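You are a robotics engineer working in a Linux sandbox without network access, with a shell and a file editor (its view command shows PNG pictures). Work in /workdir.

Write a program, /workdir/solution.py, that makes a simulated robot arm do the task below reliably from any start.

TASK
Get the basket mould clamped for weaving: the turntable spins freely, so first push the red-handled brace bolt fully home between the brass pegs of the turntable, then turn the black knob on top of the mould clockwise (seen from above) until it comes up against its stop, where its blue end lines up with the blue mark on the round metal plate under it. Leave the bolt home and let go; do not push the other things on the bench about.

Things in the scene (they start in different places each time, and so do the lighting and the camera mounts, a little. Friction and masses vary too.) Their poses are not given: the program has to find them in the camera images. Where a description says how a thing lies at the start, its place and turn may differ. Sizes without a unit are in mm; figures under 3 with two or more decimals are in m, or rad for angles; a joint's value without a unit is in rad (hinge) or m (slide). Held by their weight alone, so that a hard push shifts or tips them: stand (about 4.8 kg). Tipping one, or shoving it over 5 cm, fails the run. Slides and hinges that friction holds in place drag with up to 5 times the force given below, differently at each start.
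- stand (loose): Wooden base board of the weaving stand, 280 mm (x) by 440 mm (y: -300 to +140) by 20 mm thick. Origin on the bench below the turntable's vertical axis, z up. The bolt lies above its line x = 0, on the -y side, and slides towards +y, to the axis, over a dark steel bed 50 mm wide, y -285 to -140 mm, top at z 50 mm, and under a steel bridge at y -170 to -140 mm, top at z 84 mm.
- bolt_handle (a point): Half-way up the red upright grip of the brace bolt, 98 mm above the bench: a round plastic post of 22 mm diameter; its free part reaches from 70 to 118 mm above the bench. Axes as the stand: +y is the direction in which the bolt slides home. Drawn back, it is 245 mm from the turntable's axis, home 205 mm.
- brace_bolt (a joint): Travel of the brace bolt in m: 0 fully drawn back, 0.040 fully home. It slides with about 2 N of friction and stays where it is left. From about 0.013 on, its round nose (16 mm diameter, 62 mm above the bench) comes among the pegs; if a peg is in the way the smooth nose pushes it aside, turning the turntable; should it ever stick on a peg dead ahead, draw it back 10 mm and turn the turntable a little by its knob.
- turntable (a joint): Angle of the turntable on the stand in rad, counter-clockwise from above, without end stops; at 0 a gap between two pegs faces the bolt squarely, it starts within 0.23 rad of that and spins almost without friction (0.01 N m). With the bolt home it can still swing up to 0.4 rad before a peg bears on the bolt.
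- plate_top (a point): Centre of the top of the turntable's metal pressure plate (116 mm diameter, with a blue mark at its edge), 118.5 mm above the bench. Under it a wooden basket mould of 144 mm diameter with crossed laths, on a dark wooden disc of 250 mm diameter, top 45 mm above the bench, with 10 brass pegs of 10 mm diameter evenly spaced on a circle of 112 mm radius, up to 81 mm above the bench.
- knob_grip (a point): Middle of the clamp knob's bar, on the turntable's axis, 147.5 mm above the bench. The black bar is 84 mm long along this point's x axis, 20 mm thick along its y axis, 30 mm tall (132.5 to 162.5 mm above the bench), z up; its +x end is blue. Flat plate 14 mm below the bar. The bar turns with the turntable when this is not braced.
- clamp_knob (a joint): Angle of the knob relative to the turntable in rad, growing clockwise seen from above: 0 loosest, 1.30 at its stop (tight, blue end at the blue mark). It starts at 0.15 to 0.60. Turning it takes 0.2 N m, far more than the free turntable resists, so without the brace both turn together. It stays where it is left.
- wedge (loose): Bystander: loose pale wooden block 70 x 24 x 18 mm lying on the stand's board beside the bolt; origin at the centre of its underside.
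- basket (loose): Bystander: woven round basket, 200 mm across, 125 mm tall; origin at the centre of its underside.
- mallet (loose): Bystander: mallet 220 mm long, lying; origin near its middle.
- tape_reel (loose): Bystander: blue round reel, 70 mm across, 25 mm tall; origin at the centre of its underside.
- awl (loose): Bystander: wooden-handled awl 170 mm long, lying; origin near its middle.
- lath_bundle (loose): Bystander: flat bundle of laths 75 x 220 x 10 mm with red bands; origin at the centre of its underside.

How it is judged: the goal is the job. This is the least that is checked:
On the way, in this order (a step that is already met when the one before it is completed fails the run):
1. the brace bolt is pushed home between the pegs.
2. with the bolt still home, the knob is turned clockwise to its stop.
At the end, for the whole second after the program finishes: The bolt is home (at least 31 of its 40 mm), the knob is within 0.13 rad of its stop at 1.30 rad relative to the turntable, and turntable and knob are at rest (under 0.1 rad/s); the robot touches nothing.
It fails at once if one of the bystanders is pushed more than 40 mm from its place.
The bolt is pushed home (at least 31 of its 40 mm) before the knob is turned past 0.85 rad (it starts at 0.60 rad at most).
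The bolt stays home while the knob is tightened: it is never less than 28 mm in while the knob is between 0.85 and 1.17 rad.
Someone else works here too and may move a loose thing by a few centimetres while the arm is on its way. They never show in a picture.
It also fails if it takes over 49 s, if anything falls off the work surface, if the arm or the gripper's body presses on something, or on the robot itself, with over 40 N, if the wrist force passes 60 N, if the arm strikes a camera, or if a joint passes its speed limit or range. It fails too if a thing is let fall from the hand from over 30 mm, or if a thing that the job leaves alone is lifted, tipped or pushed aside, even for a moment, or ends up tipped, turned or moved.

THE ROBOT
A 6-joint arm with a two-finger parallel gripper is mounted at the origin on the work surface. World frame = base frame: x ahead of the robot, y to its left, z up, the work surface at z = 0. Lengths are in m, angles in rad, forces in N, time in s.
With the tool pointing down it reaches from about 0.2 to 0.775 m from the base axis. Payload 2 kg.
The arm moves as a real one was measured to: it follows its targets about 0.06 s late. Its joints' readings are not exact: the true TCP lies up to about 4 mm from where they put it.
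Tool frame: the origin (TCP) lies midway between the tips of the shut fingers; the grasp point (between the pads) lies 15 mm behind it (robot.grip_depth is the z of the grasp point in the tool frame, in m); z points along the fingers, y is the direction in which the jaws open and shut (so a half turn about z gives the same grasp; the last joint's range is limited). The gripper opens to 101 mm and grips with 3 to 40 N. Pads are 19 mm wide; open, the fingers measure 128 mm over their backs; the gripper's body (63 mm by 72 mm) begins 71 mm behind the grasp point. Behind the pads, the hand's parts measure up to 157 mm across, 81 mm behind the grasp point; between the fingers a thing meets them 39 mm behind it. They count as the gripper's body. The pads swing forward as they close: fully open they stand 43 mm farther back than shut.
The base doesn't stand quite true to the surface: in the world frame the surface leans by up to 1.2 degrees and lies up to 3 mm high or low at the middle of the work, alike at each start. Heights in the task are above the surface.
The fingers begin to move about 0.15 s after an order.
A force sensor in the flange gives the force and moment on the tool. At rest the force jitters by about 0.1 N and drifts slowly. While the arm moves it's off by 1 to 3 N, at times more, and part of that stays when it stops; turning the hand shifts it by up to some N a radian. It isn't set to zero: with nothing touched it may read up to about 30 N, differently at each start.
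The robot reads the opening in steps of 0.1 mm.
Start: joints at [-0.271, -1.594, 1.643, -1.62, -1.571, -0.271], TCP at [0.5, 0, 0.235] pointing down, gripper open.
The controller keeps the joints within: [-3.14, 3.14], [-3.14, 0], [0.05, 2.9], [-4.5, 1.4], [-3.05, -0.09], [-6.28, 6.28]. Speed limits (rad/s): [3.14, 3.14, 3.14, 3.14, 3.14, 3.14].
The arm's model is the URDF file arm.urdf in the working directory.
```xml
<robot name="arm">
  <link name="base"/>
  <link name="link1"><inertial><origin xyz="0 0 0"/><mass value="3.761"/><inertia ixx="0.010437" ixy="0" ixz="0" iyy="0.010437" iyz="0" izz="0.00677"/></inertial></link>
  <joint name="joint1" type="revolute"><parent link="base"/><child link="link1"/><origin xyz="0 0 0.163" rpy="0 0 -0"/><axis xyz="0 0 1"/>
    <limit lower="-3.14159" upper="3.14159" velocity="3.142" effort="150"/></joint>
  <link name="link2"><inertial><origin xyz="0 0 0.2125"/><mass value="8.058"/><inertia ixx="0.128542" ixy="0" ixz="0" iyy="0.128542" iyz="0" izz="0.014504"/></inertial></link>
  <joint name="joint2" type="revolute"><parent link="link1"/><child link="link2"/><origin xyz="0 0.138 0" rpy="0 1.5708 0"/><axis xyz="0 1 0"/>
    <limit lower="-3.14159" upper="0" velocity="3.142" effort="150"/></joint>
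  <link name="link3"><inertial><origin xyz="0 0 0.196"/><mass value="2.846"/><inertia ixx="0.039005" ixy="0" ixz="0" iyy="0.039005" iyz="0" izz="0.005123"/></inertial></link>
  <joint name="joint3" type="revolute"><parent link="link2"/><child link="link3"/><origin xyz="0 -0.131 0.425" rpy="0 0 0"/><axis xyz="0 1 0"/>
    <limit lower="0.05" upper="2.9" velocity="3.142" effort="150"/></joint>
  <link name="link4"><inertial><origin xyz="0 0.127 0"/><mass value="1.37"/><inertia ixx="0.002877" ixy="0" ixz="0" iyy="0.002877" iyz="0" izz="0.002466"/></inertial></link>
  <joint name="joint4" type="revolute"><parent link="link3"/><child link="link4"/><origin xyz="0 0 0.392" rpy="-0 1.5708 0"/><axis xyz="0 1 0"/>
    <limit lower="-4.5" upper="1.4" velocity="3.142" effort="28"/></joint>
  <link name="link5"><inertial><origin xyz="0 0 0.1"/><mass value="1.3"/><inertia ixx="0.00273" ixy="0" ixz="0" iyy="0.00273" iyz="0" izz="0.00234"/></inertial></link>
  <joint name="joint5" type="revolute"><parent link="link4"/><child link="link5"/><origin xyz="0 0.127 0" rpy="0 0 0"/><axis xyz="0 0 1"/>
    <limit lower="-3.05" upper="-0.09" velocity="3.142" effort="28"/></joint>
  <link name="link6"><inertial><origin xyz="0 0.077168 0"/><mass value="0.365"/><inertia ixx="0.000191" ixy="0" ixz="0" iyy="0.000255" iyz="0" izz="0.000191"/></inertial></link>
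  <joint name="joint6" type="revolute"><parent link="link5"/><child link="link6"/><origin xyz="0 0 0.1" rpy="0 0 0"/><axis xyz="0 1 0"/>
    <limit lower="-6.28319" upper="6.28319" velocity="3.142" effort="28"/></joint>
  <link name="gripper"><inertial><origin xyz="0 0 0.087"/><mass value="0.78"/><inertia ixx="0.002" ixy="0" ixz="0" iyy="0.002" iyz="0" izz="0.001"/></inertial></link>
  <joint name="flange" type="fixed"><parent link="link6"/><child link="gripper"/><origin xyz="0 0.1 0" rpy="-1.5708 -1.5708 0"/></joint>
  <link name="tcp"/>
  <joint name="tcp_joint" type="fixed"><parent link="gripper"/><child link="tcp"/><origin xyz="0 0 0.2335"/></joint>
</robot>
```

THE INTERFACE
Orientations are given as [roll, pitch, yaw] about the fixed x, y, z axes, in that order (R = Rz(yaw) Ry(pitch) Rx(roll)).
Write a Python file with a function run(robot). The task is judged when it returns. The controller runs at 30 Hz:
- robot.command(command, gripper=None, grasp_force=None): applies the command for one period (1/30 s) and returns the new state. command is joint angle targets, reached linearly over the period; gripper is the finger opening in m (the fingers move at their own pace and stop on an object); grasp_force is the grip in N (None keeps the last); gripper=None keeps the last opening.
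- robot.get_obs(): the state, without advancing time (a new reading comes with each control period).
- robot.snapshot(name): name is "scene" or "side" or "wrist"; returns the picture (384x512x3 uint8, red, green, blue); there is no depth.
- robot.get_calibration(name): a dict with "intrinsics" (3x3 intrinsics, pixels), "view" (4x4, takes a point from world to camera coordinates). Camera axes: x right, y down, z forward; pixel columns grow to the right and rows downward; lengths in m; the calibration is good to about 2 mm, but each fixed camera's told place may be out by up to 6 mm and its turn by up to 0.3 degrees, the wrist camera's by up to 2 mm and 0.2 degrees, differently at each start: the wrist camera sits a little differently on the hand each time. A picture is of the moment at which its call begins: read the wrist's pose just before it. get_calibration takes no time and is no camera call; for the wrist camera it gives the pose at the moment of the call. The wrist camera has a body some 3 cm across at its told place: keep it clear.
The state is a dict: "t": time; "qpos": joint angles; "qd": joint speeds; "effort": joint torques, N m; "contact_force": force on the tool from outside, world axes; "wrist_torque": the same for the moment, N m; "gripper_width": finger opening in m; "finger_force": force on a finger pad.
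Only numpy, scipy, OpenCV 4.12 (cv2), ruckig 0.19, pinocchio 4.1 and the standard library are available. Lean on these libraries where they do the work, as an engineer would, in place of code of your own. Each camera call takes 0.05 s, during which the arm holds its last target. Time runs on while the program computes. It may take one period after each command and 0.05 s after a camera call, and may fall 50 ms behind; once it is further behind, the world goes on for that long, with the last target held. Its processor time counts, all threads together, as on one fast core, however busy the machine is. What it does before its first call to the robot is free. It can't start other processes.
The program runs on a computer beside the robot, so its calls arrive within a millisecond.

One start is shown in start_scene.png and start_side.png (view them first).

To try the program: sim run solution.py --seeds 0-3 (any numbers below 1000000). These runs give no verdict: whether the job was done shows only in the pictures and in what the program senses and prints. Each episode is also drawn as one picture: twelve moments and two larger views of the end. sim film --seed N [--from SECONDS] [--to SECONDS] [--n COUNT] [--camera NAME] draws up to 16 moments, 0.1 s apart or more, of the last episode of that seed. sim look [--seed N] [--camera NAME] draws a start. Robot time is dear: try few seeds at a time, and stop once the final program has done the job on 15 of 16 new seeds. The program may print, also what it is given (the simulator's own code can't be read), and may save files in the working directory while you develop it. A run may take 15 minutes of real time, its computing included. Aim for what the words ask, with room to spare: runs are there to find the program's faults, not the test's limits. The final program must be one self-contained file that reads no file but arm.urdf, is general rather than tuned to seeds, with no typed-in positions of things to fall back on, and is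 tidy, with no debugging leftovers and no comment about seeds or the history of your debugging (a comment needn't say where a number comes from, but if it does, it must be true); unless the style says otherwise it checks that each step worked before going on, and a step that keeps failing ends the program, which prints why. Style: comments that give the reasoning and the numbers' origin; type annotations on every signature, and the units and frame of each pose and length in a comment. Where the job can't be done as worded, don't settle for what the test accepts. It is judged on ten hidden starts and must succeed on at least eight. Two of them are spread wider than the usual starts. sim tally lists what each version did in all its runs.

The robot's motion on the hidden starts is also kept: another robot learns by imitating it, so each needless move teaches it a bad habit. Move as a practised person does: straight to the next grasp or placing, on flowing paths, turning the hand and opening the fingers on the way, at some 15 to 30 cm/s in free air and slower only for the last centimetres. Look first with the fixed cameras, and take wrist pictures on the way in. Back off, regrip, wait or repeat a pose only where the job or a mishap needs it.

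View /workdir/start_scene.png

View /workdir/start_side.png

```bash
cd /workdir; ls -la; sim --help; sim run --help; sim look --help; sim film --help; nproc; python3 -c "import cv2,pinocchio,ruckig;print('ok')"
```

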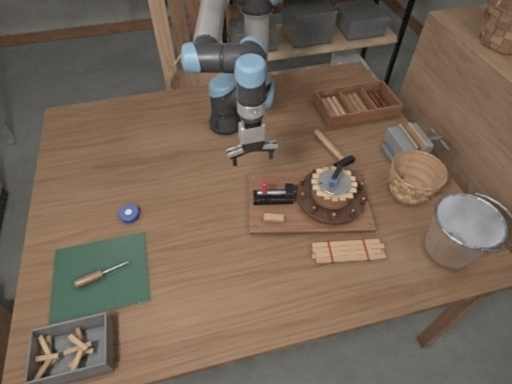

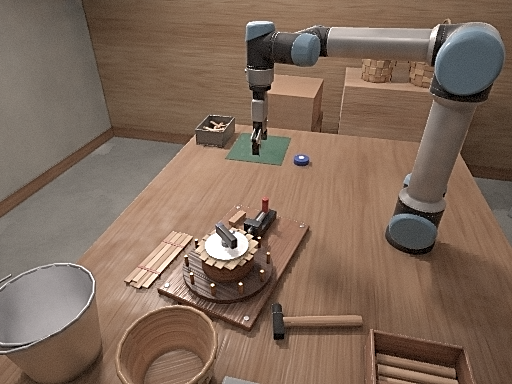

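```text
total 588
drwxr-xr-x  3 agent agent   4096 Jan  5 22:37 .
drwxr-xr-x 23 root  root    4096 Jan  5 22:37 ..
-rw-r--r--  1 agent agent   2854 Jan  1  1970 arm.urdf
drwxr-xr-x  2 agent agent   4096 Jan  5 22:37 pics
-rw-r--r--  1 agent agent 254443 Jan  1  1970 start_scene.png
-rw-r--r--  1 agent agent 325386 Jan  1  1970 start_side.png
usage: sim [-h] {run,look,film,tally} ...

positional arguments:
  {run,look,film,tally}

options:
  -h, --help            show this help message and exit
usage: sim run [-h] [--seeds SEEDS] [--film] program

positional arguments:
  program

options:
  -h, --help     show this help message and exit
  --seeds SEEDS
  --film
usage: sim look [-h] [--seed SEED] [--camera CAMERA]

options:
  -h, --help       show this help message and exit
  --seed SEED
  --camera CAMERA
usage: sim film [-h] [--seed SEED] [--from START] [--to STOP] [--n N]
                [--camera CAMERA]

options:
  -h, --help       show this help message and exit
  --seed SEED
  --from START
  --to STOP
  --n N
  --camera CAMERA
4
ok
```

```bash
cd /workdir; for s in 0 1 2 3 4 5 6 7; do sim look --seed $s; done; sim look --seed 0 --camera wrist; ls pics; sim tally
```

```text
picture: /workdir/pics/look_1.png
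picture: /workdir/pics/look_2.png
picture: /workdir/pics/look_3.png
picture: /workdir/pics/look_4.png
picture: /workdir/pics/look_5.png
picture: /workdir/pics/look_6.png
picture: /workdir/pics/look_7.png
picture: /workdir/pics/look_8.png
picture: /workdir/pics/look_9.png
look_1.png
look_2.png
look_3.png
look_4.png
look_5.png
look_6.png
look_7.png
look_8.png
look_9.png
no runs yet
```

```bash
cd /workdir; python3 -c "
import cv2,numpy as np
I=[cv2.imread(f'pics/look_{i}.png') for i in range(1,10)]
print([i.shape for i in I])
"
```

View /workdir/pics/look_1.png

View /workdir/pics/look_9.png

```text
[(384, 512, 3), (384, 512, 3), (384, 512, 3), (384, 512, 3), (384, 512, 3), (384, 512, 3), (384, 512, 3), (384, 512, 3), (384, 512, 3)]
```

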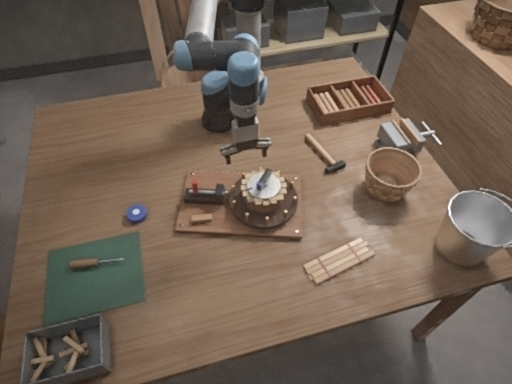

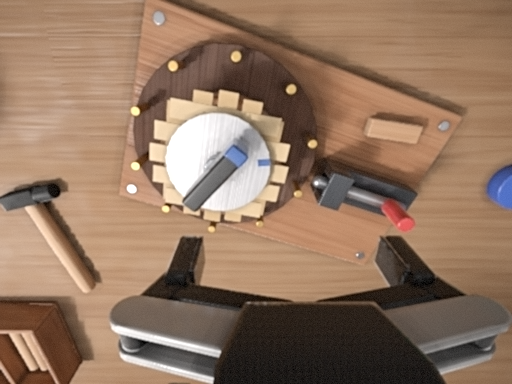

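```bash
cd /workdir; for s in 0 1 2 3 4 5 6 7; do sim look --seed $s --camera wrist; done >/dev/null;  for s in 0 1 2 3 4 5 6 7; do sim look --seed $s --camera side; done >/dev/null; python3 -c "
import cv2,numpy as np
for n,a in (('sc',1),('wr',10),('si',18)):
  I=[cv2.imread(f'pics/look_{i}.png') for i in range(a,a+8)]+[np.zeros((384,512,3),np.uint8)]
  cv2.imwrite(f'/tmp/m_{n}.png',np.vstack([np.hstack(I[k:k+3]) for k in (0,3,6)]))
"
```

View /tmp/m_sc.png

View /tmp/m_wr.png

View /tmp/m_si.png

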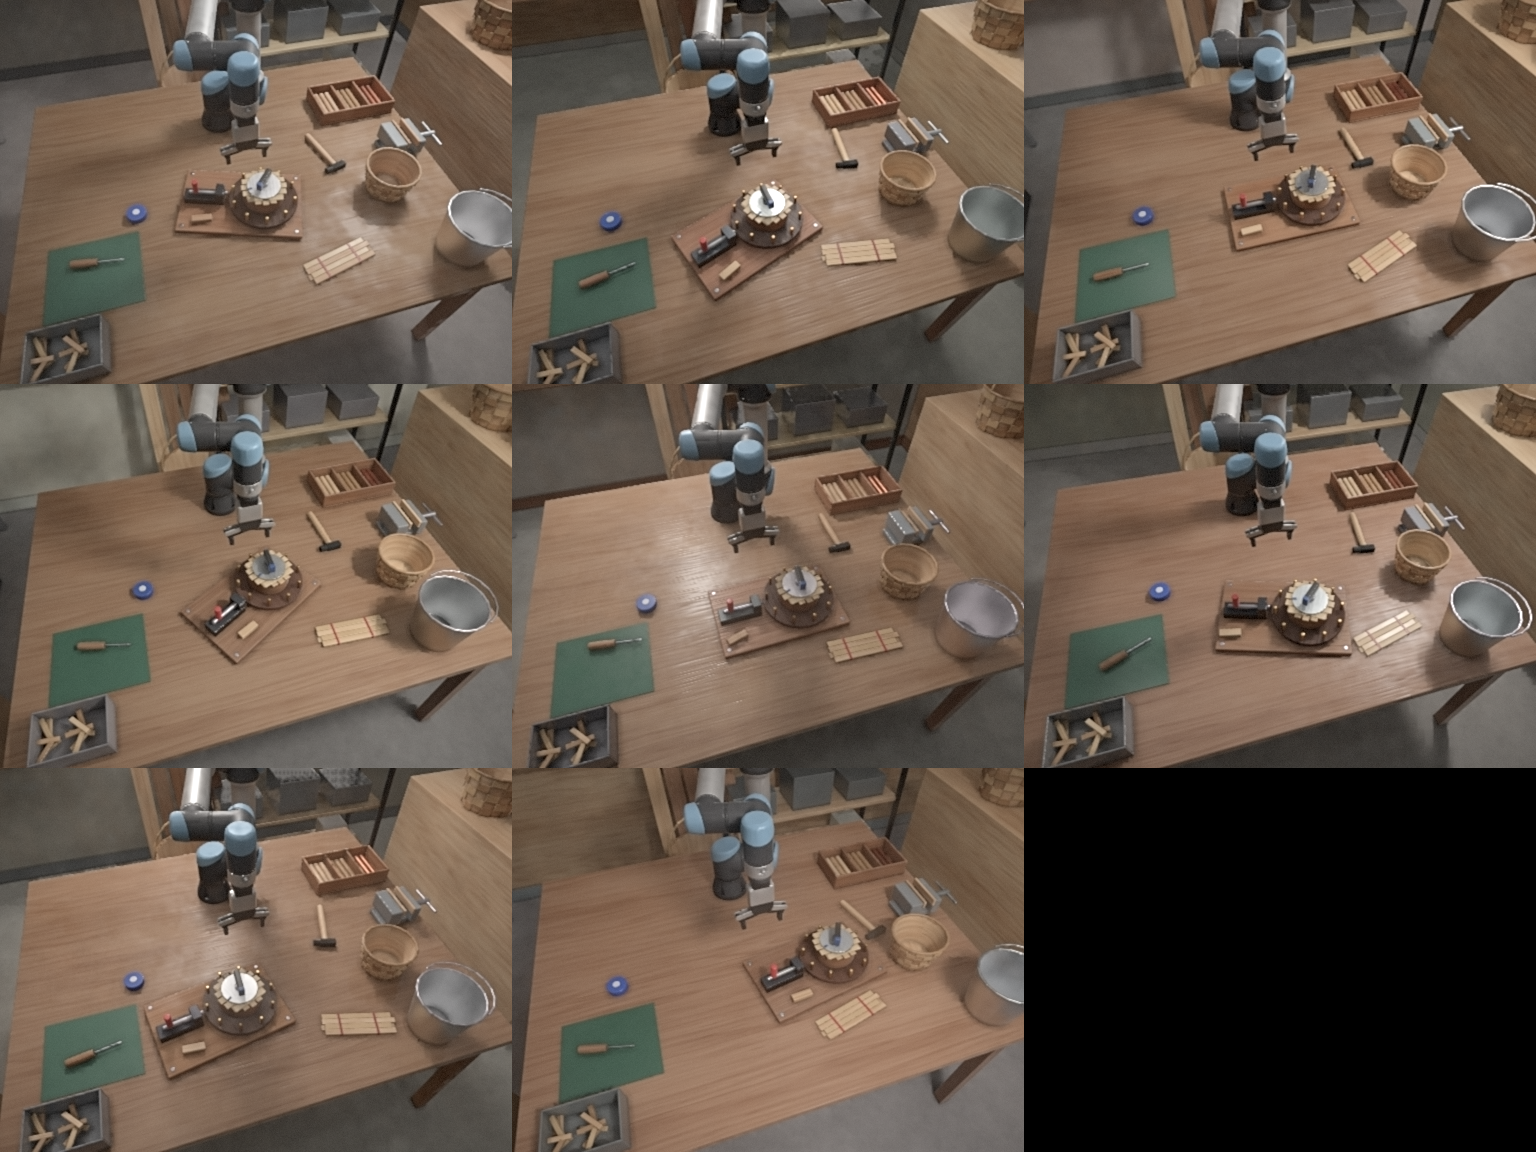

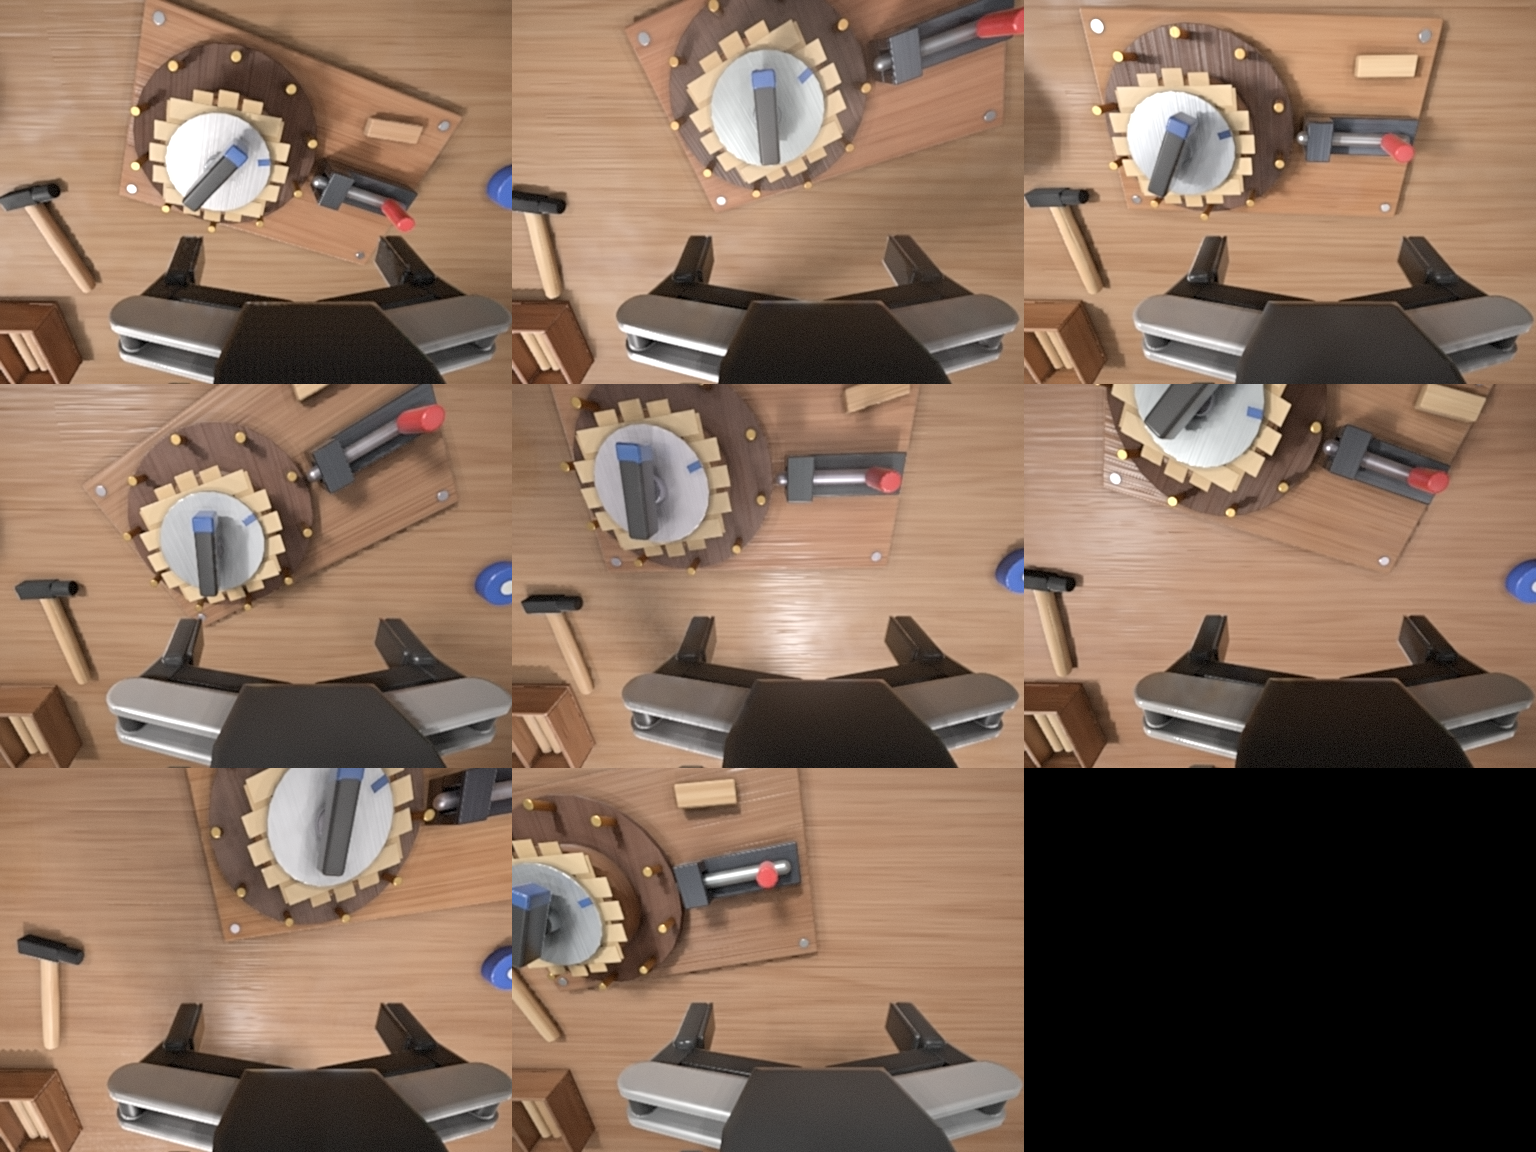

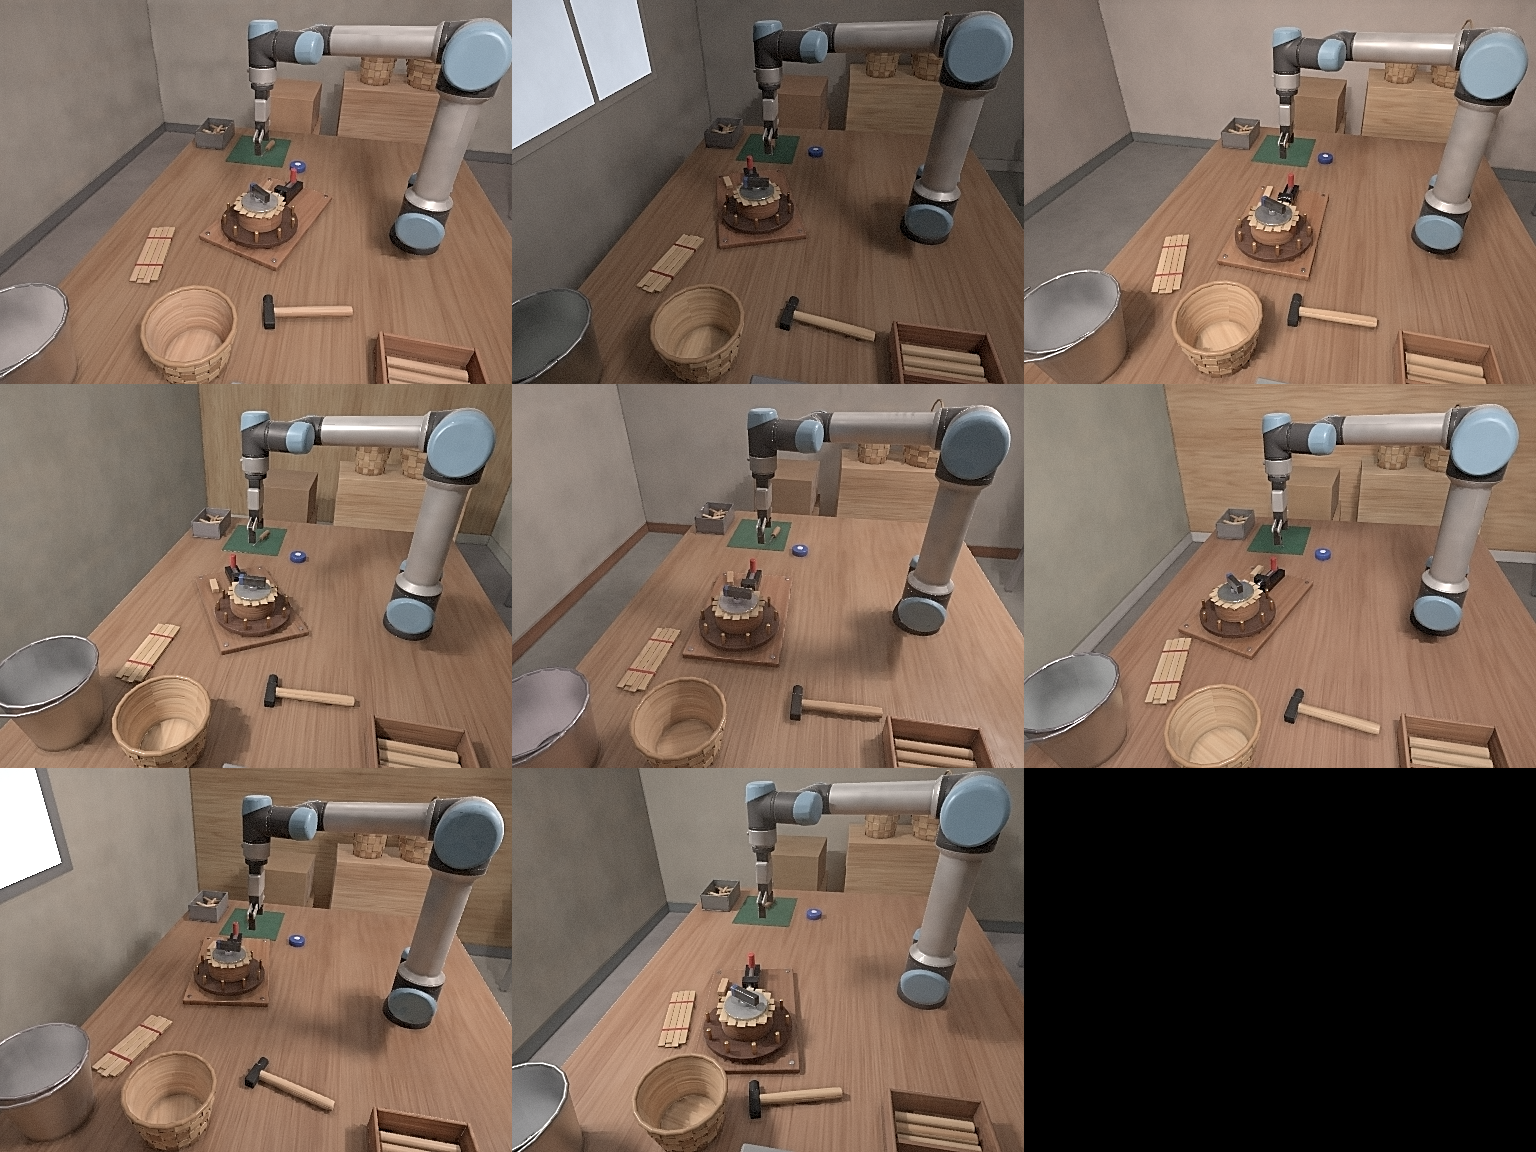

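```bash
cd /workdir; mkdir -p data; cat > probe.py <<'E'
import pickle,time,numpy as np
def run(robot):
    d={'obs':robot.get_obs()}
    for n in('scene','side','wrist'):
        c=robot.get_calibration(n); d[n]=(robot.snapshot(n),c)
    np.set_printoptions(precision=4,suppress=True)
    print(d['obs'],robot.grip_depth)
    for n in('scene','side','wrist'): print(n,np.array(d[n][1]['intrinsics']).ravel(),np.linalg.inv(d[n][1]['view'])[:3], list(d[n][1]))
    pickle.dump(d,open('data/start_%d.pkl'%(time.time()*1000),'wb'))
E
time sim run probe.py --seeds 0-4; ls data; cat arm.urdf | head -5
```

```text
seed 0: ran (1.45 s)
  peaks (forces smoothed over 0.04 s; joint_speed as a share of its limit): {'wrist_N': 0.02, 'joint_speed': 0.0}
  printed:
    {'t': 0.0, 'qpos': array([-0.2713, -1.5939,  1.6434, -1.6203, -1.5708, -0.2714]), 'qd': array([ 0.0006, -0.0002, -0.0009, -0.0009, -0.0011, -0.0003]), 'effort': array([  0.3442, -21.8372, -22.4517,  -2.4315,   0.0055,   0.024 ]), 'contact_force': array([  7.8967,  15.0306, -25.167 ]), 'wrist_torque': array([ 0.2736, -0.2072, -0.037 ]), 'finger_force': 0.0, 'gripper_width': 0.100806} -0.015
    scene [373.6109   0.     252.0361   0.     373.6109 187.794    0.       0.
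       1.    ] [[ 0.2674  0.7546 -0.5992  1.2591]
     [ 0.9636 -0.21    0.1655 -0.1903]
     [-0.001  -0.6216 -0.7833  1.1293]] ['intrinsics', 'view']
    side [351.7367   0.     262.4321   0.     351.7367 193.4294   0.       0.
       1.    ] [[-0.9794 -0.1153  0.1659  0.3029]
     [-0.2018  0.5194 -0.8304  0.9623]
     [ 0.0096 -0.8467 -0.532   0.7188]] ['intrinsics', 'view']
    wrist [269.7493   0.     252.2116   0.     269.7493 189.8262   0.       0.
       1.    ] [[ 0.0005 -0.9066 -0.4219  0.5944]
     [-1.     -0.0004 -0.0004  0.0218]
     [ 0.0002  0.4219 -0.9066  0.4076]] ['intrinsics', 'view']
seed 1: ran (1.45 s)
  peaks (forces smoothed over 0.04 s; joint_speed as a share of its limit): {'wrist_N': 0.02, 'joint_speed': 0.0}
  printed:
    {'t': 0.0, 'qpos': array([-0.2713, -1.5939,  1.6434, -1.6203, -1.5708, -0.2713]), 'qd': array([-0.0002,  0.0003, -0.0007, -0.0005,  0.001 ,  0.0006]), 'effort': array([  0.3572, -21.9159, -22.422 ,  -2.4226,   0.0718,   0.0558]), 'contact_force': array([  2.1977, -14.4339,  -6.4925]), 'wrist_torque': array([-0.0356,  0.0982, -0.2165]), 'finger_force': 0.0, 'gripper_width': 0.100806} -0.015
    scene [373.6109   0.     252.0361   0.     373.6109 187.794    0.       0.
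       1.    ] [[ 0.2975  0.7359 -0.6082  1.2623]
     [ 0.9547 -0.2279  0.1913 -0.212 ]
     [ 0.0021 -0.6375 -0.7704  1.0911]] ['intrinsics', 'view']
    side [351.7367   0.     262.4321   0.     351.7367 193.4294   0.       0.
       1.    ] [[-0.9841 -0.0731  0.1617  0.3024]
     [-0.1755  0.5346 -0.8267  0.9768]
     [-0.026  -0.842  -0.5389  0.7331]] ['intrinsics', 'view']
    wrist [269.7493   0.     252.2116   0.     269.7493 189.8262   0.       0.
       1.    ] [[ 0.0005 -0.9066 -0.4219  0.5944]
     [-1.     -0.0004 -0.0004  0.0218]
     [ 0.0002  0.4219 -0.9066  0.4076]] ['intrinsics', 'view']
seed 2: ran (1.45 s)
  peaks (forces smoothed over 0.04 s; joint_speed as a share of its limit): {'wrist_N': 0.02, 'joint_speed': 0.0}
  printed:
    {'t': 0.0, 'qpos': array([-0.2713, -1.5939,  1.6434, -1.6203, -1.5708, -0.2713]), 'qd': array([-0.0003, -0.0004,  0.0009, -0.    ,  0.0005, -0.0011]), 'effort': array([  0.3444, -21.9688, -22.4541,  -2.4327,   0.0109,  -0.0432]), 'contact_force': array([ -0.5917,  -5.4141, -21.6255]), 'wrist_torque': array([ 0.374 , -0.0354, -0.0001]), 'finger_force': 0.0, 'gripper_width': 0.100806} -0.015
    scene [373.6109   0.     252.0361   0.     373.6109 187.794    0.       0.
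       1.    ] [[ 0.2651  0.7507 -0.6052  1.2786]
     [ 0.964  -0.2186  0.1511 -0.1842]
     [-0.0189 -0.6235 -0.7816  1.1152]] ['intrinsics', 'view']
    side [351.7367   0.     262.4321   0.     351.7367 193.4294   0.       0.
       1.    ] [[-0.9783 -0.1088  0.1761  0.2984]
     [-0.2069  0.5325 -0.8207  0.9809]
     [-0.0044 -0.8394 -0.5435  0.7548]] ['intrinsics', 'view']
    wrist [269.7493   0.     252.2116   0.     269.7493 189.8262   0.       0.
       1.    ] [[ 0.0005 -0.9066 -0.4219  0.5944]
     [-1.     -0.0004 -0.0004  0.0218]
     [ 0.0002  0.4219 -0.9066  0.4076]] ['intrinsics', 'view']
seed 3: ran (1.45 s)
  peaks (forces smoothed over 0.04 s; joint_speed as a share of its limit): {'wrist_N': 0.02, 'joint_speed': 0.0}
  printed:
    {'t': 0.0, 'qpos': array([-0.2713, -1.5939,  1.6434, -1.6203, -1.5708, -0.2713]), 'qd': array([-0.0005,  0.0007,  0.0003,  0.0002, -0.0004, -0.0009]), 'effort': array([  0.2942, -22.0576, -22.4676,  -2.3654,   0.0392,  -0.0086]), 'contact_force': array([7.1264, 0.0547, 0.8283]), 'wrist_torque': array([-0.0078, -0.097 ,  0.0177]), 'finger_force': 0.0, 'gripper_width': 0.100806} -0.015
    scene [373.6109   0.     252.0361   0.     373.6109 187.794    0.       0.
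       1.    ] [[ 0.2699  0.7509 -0.6027  1.2778]
     [ 0.9628 -0.2173  0.1605 -0.1997]
     [-0.0105 -0.6237 -0.7816  1.1166]] ['intrinsics', 'view']
    side [351.7367   0.     262.4321   0.     351.7367 193.4294   0.       0.
       1.    ] [[-0.9807 -0.1003  0.1679  0.2825]
     [-0.1956  0.4977 -0.845   0.9862]
     [ 0.0012 -0.8615 -0.5077  0.7191]] ['intrinsics', 'view']
    wrist [269.7493   0.     252.2116   0.     269.7493 189.8262   0.       0.
       1.    ] [[ 0.0005 -0.9066 -0.4219  0.5944]
     [-1.     -0.0004 -0.0004  0.0218]
     [ 0.0002  0.4219 -0.9066  0.4076]] ['intrinsics', 'view']
seed 4: ran (1.45 s)
  peaks (forces smoothed over 0.04 s; joint_speed as a share of its limit): {'wrist_N': 0.02, 'joint_speed': 0.0}
  printed:
    {'t': 0.0, 'qpos': array([-0.2713, -1.5939,  1.6434, -1.6203, -1.5708, -0.2713]), 'qd': array([-0.0001,  0.0004, -0.0001, -0.0009, -0.0007, -0.0001]), 'effort': array([  0.334 , -22.0153, -22.4679,  -2.4089,  -0.0427,  -0.0329]), 'contact_force': array([-17.8305,  -1.5671,  -5.3499]), 'wrist_torque': array([-0.0113,  0.4892, -0.0911]), 'finger_force': 0.0, 'gripper_width': 0.100806} -0.015
    scene [373.6109   0.     252.0361   0.     373.6109 187.794    0.       0.
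       1.    ] [[ 0.2703  0.7368 -0.6197  1.2754]
     [ 0.9627 -0.215   0.1643 -0.1746]
     [-0.0122 -0.641  -0.7675  1.116 ]] ['intrinsics', 'view']
    side [351.7367   0.     262.4321   0.     351.7367 193.4294   0.       0.
       1.    ] [[-0.9876 -0.0844  0.1325  0.3179]
     [-0.157   0.5426 -0.8252  0.9497]
     [-0.0023 -0.8357 -0.5491  0.748 ]] ['intrinsics', 'view']
    wrist [269.7493   0.     252.2116   0.     269.7493 189.8262   0.       0.
       1.    ] [[ 0.0005 -0.9066 -0.4219  0.5944]
     [-1.     -0.0004 -0.0004  0.0218]
     [ 0.0002  0.4219 -0.9066  0.4076]] ['intrinsics', 'view']
5 run
start_1799188738737.pkl
start_1799188738849.pkl
start_1799188738867.pkl
start_1799188738983.pkl
start_1799188742224.pkl
<robot name="arm">
  <link name="base"/>
  <link name="link1"><inertial><origin xyz="0 0 0"/><mass value="3.761"/><inertia ixx="0.010437" ixy="0" ixz="0" iyy="0.010437" iyz="0" izz="0.00677"/></inertial></link>
  <joint name="joint1" type="revolute"><parent link="base"/><child link="link1"/><origin xyz="0 0 0.163" rpy="0 0 -0"/><axis xyz="0 0 1"/>
    <limit lower="-3.14159" upper="3.14159" velocity="3.142" effort="150"/></joint>

real	0m7.646s
user	0m0.041s
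sys	0m0.015s
```

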